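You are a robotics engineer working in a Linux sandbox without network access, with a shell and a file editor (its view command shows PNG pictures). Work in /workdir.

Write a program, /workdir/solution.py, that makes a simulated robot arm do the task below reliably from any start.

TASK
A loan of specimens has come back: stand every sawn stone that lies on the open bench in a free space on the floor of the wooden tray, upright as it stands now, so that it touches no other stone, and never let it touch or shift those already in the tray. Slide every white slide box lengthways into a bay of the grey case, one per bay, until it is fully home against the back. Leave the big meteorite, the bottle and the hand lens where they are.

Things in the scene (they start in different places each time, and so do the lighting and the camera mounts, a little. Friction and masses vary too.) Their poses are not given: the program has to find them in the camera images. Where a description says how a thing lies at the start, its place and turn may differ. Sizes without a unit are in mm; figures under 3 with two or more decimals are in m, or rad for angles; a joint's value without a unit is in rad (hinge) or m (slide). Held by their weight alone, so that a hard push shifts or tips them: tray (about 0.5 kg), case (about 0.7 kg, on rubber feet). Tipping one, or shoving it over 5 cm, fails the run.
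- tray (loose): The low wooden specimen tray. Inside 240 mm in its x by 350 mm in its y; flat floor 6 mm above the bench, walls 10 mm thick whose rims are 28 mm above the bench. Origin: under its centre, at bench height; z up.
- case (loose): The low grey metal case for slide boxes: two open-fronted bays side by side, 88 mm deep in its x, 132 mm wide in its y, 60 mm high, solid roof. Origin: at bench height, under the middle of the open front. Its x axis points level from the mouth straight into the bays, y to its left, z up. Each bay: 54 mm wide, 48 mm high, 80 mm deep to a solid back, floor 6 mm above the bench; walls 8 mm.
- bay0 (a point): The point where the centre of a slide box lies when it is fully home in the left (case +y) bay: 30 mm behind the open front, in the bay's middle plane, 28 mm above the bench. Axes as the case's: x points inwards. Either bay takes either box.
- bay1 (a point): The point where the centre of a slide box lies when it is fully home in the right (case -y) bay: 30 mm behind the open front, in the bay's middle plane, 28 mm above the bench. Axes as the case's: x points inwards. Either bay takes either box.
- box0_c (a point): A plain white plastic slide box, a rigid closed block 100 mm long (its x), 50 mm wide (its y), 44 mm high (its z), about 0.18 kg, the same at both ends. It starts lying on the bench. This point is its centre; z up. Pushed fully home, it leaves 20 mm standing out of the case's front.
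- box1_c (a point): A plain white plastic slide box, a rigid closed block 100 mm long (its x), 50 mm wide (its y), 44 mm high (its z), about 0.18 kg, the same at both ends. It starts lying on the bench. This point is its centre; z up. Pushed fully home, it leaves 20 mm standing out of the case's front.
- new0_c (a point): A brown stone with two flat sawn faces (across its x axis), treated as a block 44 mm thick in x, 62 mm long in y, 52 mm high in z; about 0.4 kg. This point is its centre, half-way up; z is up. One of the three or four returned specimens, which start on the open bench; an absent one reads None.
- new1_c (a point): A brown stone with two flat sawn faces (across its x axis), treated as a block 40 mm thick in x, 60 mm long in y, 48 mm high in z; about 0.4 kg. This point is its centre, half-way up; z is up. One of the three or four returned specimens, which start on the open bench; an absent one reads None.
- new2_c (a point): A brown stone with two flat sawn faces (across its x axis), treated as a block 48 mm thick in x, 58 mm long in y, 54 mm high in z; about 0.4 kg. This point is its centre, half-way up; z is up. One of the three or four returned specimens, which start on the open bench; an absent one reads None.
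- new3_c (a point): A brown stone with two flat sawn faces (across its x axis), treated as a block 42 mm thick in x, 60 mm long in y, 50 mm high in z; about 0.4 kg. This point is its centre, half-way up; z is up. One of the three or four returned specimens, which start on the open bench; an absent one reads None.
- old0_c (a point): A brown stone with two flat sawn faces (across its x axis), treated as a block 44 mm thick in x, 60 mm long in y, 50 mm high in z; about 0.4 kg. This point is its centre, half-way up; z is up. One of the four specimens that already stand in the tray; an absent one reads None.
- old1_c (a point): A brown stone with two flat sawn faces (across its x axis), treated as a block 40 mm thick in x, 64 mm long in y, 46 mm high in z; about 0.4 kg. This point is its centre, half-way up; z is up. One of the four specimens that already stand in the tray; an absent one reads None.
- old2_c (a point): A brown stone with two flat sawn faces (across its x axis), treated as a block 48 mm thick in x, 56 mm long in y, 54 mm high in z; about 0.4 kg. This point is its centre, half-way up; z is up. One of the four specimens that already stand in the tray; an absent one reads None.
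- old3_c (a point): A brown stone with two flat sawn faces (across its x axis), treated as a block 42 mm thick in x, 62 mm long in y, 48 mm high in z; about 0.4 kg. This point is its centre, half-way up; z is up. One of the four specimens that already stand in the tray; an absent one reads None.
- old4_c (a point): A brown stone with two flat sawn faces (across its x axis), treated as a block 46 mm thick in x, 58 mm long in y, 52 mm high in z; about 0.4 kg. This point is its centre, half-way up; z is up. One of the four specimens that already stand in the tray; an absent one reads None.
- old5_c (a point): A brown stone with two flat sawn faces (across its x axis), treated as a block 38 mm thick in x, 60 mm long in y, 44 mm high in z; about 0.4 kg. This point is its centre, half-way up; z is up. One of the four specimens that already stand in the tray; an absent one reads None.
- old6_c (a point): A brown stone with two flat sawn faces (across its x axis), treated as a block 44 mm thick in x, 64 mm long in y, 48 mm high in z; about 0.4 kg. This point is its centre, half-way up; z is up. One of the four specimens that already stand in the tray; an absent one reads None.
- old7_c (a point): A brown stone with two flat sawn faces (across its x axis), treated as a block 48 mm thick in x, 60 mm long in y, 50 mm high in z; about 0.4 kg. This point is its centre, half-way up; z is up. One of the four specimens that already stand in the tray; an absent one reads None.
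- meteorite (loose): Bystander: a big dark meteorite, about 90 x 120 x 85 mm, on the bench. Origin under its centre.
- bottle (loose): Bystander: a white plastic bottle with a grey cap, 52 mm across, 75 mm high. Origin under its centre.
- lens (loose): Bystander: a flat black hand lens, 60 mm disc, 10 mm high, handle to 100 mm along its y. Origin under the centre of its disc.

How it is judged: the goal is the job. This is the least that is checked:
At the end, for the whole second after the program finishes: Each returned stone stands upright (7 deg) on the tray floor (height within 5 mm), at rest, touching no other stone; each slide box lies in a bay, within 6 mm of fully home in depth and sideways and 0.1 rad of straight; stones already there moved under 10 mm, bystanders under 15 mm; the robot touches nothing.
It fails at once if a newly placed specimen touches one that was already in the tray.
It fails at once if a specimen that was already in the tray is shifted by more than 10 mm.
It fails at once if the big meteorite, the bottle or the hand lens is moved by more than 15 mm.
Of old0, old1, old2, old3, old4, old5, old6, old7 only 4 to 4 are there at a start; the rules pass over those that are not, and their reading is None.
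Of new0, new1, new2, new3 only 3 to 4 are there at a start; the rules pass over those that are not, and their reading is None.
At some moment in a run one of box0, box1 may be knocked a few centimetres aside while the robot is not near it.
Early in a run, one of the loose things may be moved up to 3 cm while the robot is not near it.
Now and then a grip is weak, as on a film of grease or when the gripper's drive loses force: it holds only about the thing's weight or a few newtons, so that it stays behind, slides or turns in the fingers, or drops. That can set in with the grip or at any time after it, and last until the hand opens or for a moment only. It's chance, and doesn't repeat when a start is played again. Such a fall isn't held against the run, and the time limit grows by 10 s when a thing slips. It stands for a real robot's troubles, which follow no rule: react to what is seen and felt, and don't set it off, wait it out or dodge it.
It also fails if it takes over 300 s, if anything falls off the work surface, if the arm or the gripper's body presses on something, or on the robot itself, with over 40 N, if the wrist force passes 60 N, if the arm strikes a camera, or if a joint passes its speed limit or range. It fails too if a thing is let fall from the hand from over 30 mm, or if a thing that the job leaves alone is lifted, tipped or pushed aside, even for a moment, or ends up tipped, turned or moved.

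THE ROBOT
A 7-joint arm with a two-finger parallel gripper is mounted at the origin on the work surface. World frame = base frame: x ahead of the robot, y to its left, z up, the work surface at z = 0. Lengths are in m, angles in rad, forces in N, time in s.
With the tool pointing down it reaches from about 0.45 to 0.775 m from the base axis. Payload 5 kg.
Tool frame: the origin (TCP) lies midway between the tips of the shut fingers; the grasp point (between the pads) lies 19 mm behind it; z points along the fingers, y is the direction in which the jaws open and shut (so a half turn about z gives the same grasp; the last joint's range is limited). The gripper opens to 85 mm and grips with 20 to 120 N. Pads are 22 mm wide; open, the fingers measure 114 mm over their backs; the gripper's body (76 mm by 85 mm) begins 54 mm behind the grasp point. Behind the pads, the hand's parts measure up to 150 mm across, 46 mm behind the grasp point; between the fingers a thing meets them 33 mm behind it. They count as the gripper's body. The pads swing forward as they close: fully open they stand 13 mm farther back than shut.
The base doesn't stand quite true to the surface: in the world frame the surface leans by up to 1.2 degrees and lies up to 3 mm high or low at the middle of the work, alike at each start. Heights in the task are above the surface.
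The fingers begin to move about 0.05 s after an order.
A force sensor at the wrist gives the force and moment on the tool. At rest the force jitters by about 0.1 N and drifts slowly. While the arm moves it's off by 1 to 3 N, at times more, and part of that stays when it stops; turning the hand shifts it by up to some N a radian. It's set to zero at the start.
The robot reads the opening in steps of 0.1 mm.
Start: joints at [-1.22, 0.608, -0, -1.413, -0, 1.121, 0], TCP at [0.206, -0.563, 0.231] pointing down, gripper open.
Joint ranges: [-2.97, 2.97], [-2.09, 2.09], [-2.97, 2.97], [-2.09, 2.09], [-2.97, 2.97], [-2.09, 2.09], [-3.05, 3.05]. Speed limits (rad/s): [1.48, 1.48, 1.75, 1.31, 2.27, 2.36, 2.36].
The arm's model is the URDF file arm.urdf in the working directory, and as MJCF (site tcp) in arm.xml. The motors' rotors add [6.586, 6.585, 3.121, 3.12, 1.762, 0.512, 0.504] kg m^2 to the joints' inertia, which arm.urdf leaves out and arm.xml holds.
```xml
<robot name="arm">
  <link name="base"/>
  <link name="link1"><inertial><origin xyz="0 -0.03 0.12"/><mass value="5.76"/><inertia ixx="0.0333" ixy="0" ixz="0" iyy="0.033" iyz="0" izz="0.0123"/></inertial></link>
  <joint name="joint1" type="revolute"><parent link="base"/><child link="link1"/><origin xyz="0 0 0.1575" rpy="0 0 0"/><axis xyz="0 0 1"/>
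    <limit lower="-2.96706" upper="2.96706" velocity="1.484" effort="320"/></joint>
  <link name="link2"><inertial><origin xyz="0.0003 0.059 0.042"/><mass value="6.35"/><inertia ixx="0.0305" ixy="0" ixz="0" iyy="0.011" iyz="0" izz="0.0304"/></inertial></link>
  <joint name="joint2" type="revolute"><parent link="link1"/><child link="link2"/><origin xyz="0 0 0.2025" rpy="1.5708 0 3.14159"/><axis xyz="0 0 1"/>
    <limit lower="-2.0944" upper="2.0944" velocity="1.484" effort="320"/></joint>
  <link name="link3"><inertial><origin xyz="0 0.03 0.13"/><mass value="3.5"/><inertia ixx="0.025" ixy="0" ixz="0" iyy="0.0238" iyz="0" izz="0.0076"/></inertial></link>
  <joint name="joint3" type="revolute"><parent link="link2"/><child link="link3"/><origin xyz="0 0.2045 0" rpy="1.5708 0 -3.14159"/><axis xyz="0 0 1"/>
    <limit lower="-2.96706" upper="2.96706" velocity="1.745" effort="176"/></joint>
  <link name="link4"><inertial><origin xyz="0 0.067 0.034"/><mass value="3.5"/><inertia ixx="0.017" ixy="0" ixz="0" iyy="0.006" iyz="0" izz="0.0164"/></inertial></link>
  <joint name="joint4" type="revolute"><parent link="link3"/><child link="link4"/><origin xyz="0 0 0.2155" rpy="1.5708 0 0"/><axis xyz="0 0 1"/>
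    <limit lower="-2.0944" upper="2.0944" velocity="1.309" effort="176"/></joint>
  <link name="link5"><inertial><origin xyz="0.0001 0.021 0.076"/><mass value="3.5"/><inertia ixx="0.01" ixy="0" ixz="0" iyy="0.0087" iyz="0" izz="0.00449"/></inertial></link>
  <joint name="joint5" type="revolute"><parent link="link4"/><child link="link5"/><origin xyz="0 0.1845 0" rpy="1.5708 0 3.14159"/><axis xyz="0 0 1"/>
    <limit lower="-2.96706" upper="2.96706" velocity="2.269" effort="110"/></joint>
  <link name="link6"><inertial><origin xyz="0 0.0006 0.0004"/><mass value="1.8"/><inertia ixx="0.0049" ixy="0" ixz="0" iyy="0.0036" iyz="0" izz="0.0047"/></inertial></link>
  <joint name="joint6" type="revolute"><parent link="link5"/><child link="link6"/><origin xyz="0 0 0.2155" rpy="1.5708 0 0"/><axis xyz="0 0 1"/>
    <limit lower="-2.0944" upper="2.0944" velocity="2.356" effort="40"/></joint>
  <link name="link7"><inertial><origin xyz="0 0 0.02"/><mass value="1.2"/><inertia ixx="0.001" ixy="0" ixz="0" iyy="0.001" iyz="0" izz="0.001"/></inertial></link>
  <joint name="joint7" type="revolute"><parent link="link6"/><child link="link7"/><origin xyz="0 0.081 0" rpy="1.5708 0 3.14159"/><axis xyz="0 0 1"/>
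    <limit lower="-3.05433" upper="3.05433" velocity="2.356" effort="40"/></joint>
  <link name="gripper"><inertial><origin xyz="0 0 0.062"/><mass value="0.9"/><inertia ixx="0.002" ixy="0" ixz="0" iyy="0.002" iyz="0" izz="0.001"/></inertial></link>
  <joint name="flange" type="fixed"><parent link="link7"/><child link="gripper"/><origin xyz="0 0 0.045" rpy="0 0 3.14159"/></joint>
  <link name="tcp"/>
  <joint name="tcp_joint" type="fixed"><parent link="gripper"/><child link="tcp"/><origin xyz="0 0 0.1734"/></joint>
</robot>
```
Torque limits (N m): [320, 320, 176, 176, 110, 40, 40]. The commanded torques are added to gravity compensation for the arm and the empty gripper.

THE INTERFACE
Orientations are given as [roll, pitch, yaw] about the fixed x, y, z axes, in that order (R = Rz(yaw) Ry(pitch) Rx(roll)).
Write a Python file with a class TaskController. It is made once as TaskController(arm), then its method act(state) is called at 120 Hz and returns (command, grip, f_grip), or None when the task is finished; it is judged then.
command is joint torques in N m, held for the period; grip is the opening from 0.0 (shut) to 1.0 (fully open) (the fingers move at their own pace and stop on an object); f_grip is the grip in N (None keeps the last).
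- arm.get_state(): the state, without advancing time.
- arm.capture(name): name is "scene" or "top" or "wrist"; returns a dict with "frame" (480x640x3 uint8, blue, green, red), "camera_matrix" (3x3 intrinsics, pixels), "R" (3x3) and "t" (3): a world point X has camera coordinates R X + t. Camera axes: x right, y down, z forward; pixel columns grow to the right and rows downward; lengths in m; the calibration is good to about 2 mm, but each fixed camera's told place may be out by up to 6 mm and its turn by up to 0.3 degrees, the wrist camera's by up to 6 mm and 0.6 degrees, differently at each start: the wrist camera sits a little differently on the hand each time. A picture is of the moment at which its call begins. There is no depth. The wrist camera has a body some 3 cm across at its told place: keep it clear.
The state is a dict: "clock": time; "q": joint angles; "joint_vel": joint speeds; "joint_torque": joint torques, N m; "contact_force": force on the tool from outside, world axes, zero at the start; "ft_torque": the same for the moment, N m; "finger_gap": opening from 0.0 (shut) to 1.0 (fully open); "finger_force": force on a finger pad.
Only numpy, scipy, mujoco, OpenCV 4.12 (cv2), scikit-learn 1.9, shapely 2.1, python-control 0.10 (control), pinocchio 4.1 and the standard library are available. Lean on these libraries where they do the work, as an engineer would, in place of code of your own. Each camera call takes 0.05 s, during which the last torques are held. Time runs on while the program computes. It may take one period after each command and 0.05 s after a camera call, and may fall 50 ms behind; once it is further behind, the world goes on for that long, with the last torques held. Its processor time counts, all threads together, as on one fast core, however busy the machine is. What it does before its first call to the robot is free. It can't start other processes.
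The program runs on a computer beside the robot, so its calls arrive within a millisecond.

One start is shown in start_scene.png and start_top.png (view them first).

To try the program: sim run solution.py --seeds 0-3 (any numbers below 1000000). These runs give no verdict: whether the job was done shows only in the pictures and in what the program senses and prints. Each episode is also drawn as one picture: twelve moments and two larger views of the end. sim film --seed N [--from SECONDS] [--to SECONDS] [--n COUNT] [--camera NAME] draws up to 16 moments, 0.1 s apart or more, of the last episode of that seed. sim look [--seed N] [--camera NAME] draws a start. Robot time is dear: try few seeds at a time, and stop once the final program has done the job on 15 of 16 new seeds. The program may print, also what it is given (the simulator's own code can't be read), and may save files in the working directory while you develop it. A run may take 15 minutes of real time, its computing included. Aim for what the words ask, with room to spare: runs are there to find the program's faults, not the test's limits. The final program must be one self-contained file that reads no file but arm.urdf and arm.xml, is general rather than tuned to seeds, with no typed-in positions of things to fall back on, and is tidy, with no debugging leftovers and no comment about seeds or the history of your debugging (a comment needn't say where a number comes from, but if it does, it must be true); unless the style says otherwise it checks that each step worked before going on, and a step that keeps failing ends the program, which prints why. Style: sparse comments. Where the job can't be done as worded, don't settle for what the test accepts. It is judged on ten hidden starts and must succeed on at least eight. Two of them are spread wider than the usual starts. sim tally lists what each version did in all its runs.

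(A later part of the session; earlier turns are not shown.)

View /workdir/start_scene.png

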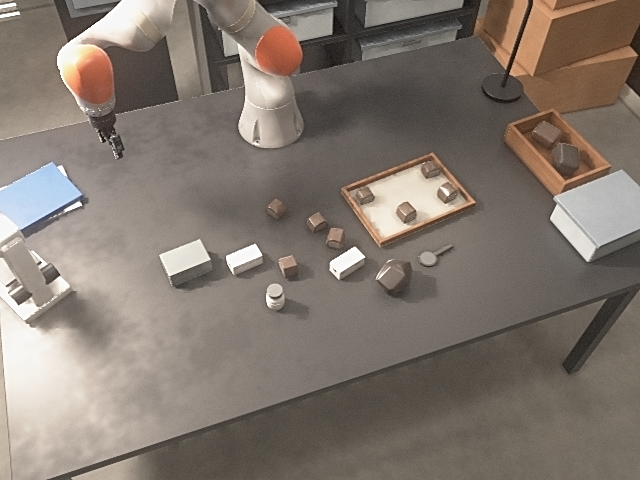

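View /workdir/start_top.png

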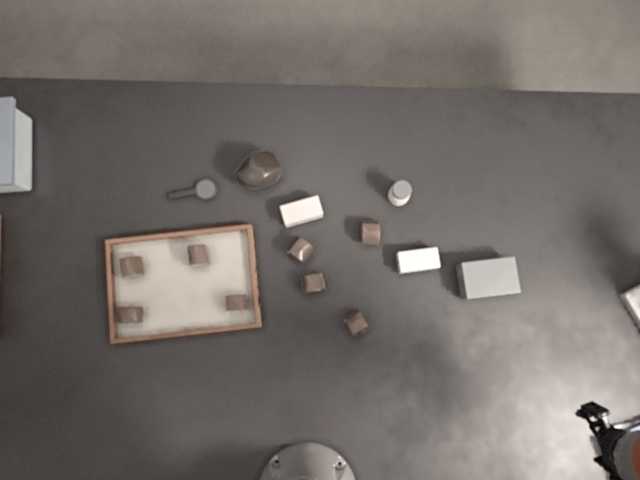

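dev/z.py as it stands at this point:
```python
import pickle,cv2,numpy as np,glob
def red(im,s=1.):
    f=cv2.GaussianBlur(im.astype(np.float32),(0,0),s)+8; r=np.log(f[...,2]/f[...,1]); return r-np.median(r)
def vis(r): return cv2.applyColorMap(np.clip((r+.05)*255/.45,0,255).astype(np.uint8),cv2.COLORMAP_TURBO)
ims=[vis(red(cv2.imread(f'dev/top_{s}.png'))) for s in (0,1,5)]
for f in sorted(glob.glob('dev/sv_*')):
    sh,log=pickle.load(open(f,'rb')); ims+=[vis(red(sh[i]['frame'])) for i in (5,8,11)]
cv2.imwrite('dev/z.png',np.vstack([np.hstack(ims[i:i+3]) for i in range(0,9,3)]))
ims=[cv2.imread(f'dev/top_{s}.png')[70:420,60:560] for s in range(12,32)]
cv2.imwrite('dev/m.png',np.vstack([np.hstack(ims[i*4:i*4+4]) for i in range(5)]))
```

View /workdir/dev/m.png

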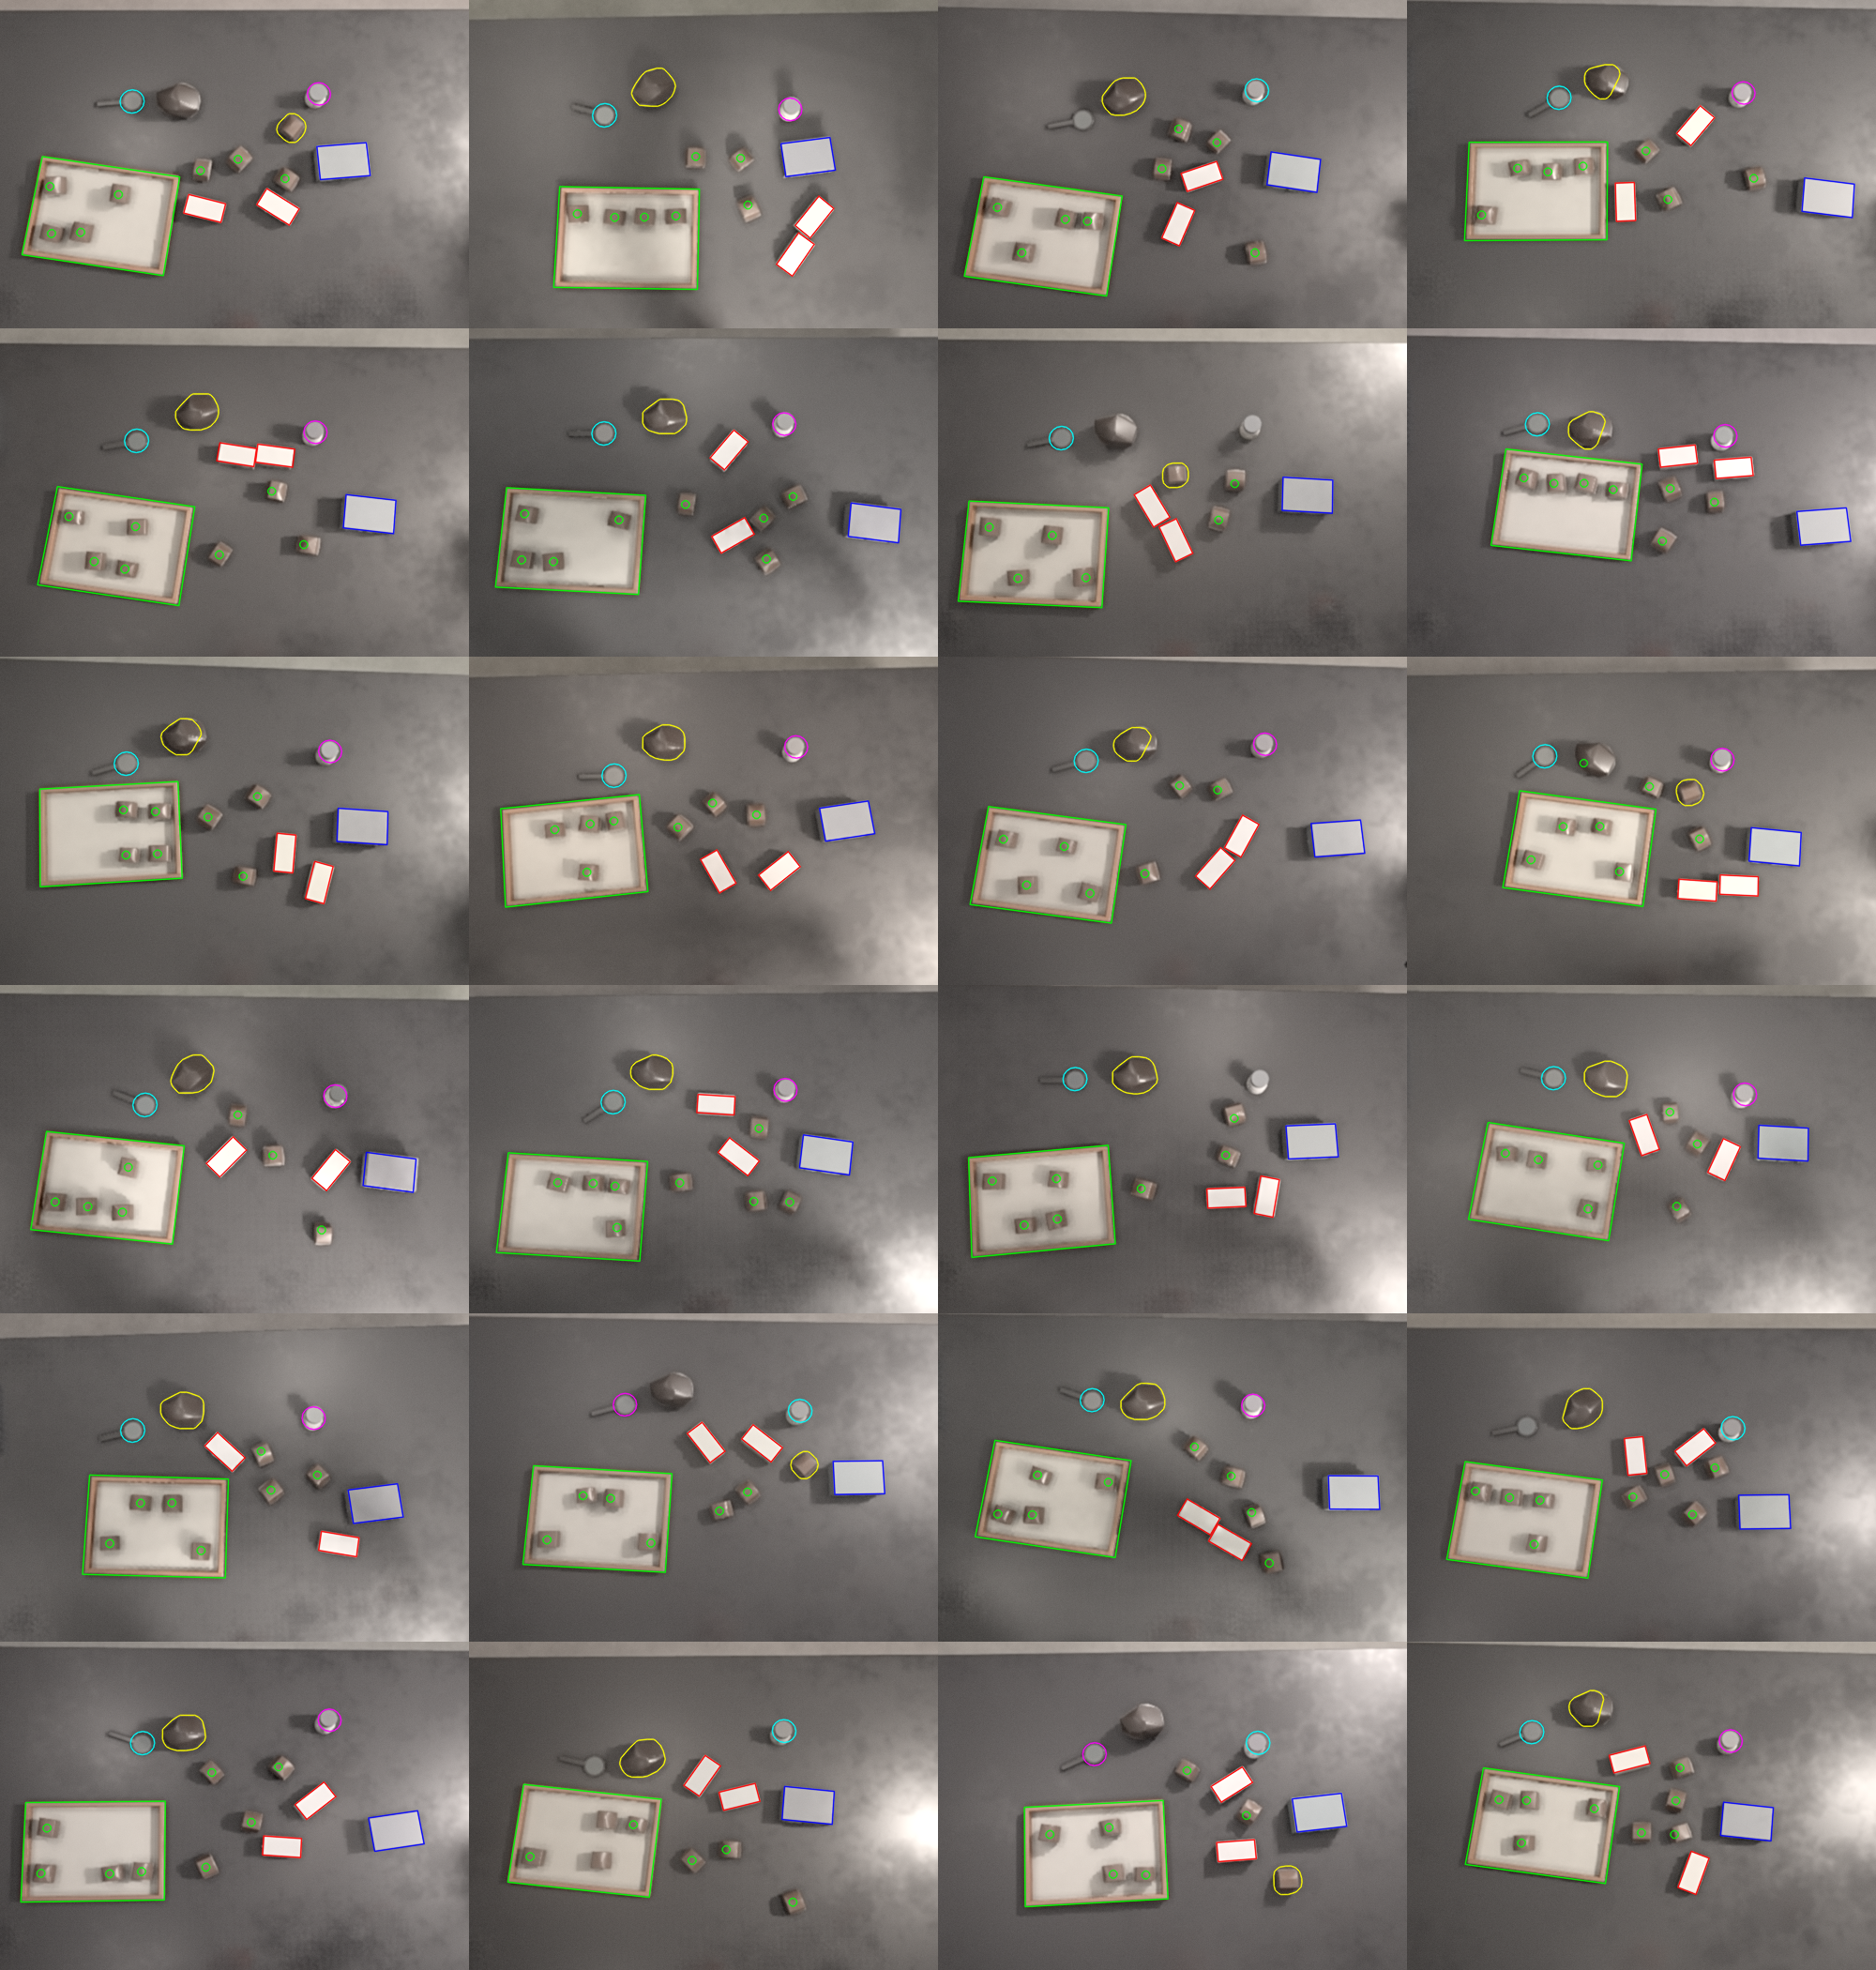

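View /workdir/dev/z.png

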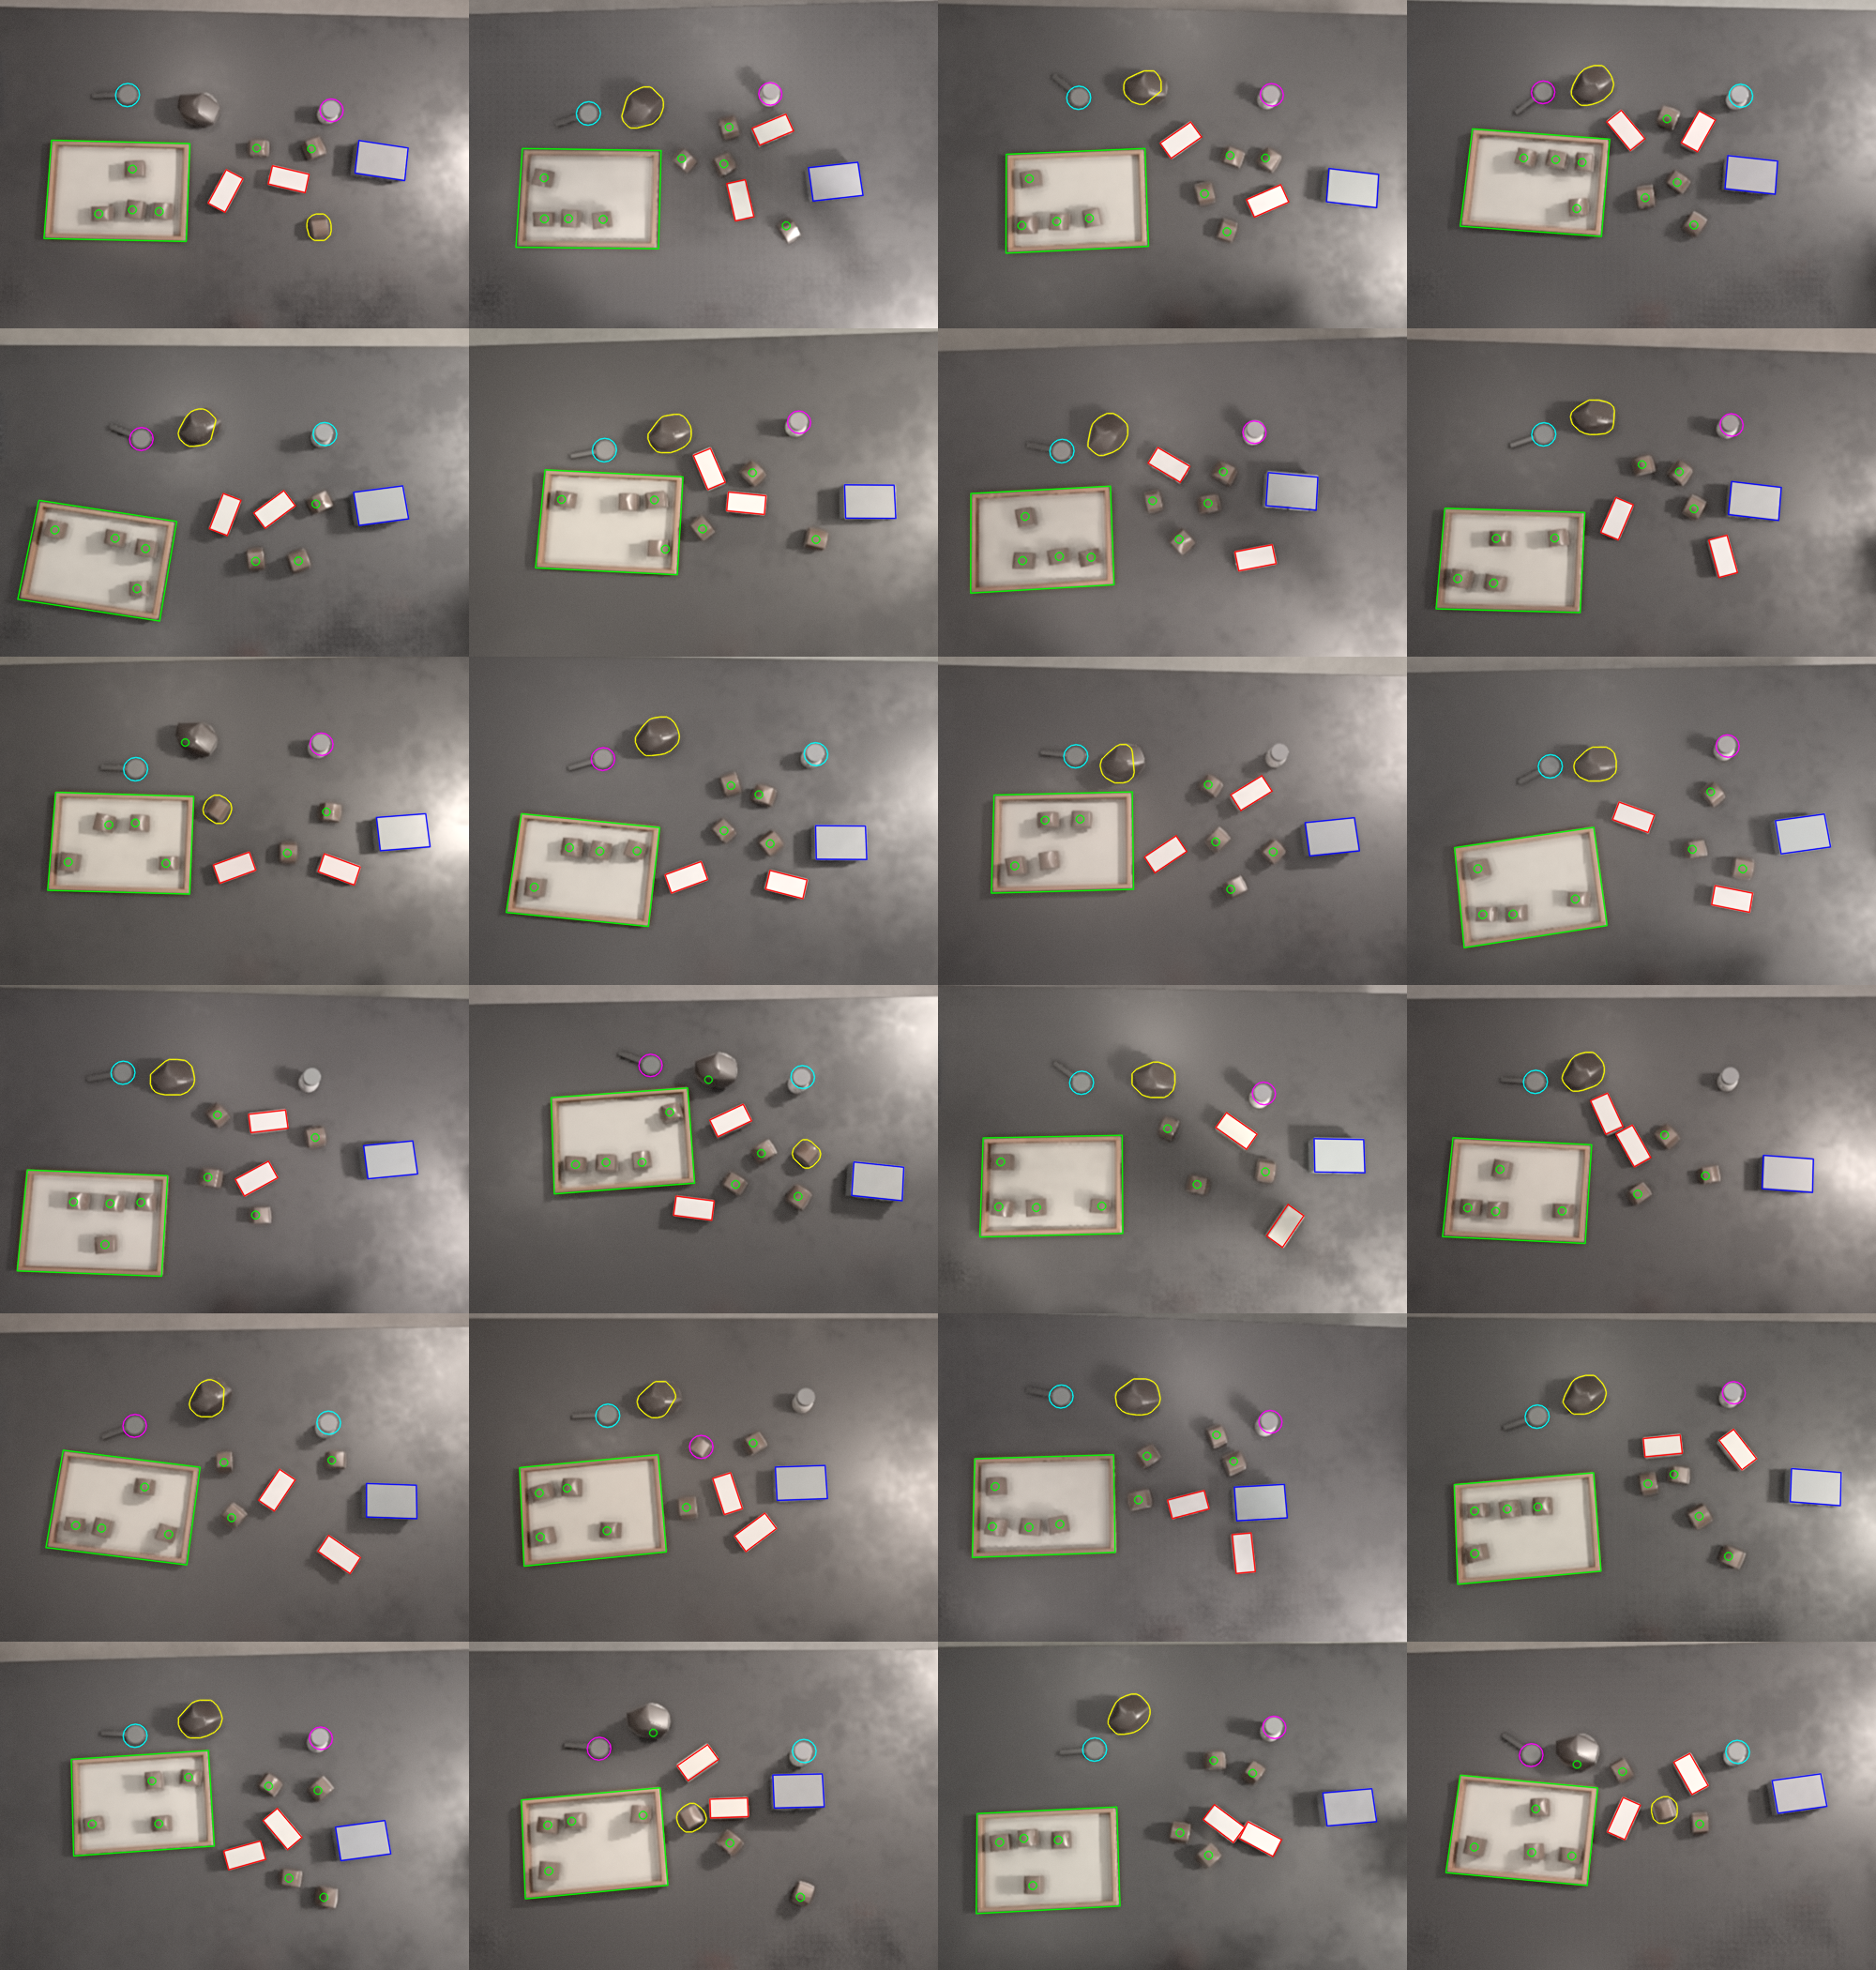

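```bash
cd /workdir; cat > dev/z.py <<'E'
import cv2,numpy as np
def vis(r): return cv2.applyColorMap(np.clip((r+.05)*255/.45,0,255).astype(np.uint8),cv2.COLORMAP_TURBO)
rows=[]
for s in (0,6,17,21,25,34,41,45):
    im=cv2.imread(f'dev/top_{s}.png'); f=cv2.GaussianBlur(im.astype(np.float32),(0,0),.8)
    r=np.log((f[...,2]+8)/(f[...,1]+8)); m=np.median(r); r-=m
    g=f[...,1]; a=r*(g/np.median(g))**1.5
    r2=np.log((f[...,2]+8)/(f[...,0]+8)); r2-=np.median(r2)
    rows.append(np.hstack([x[130:370,90:480] for x in (im,vis(r),vis(a),vis(r2*.7),vis(r2*.7*(g/np.median(g))**1.5))]))
cv2.imwrite('dev/z.png',np.vstack(rows))
E
python dev/z.py
```

View /workdir/dev/z.png

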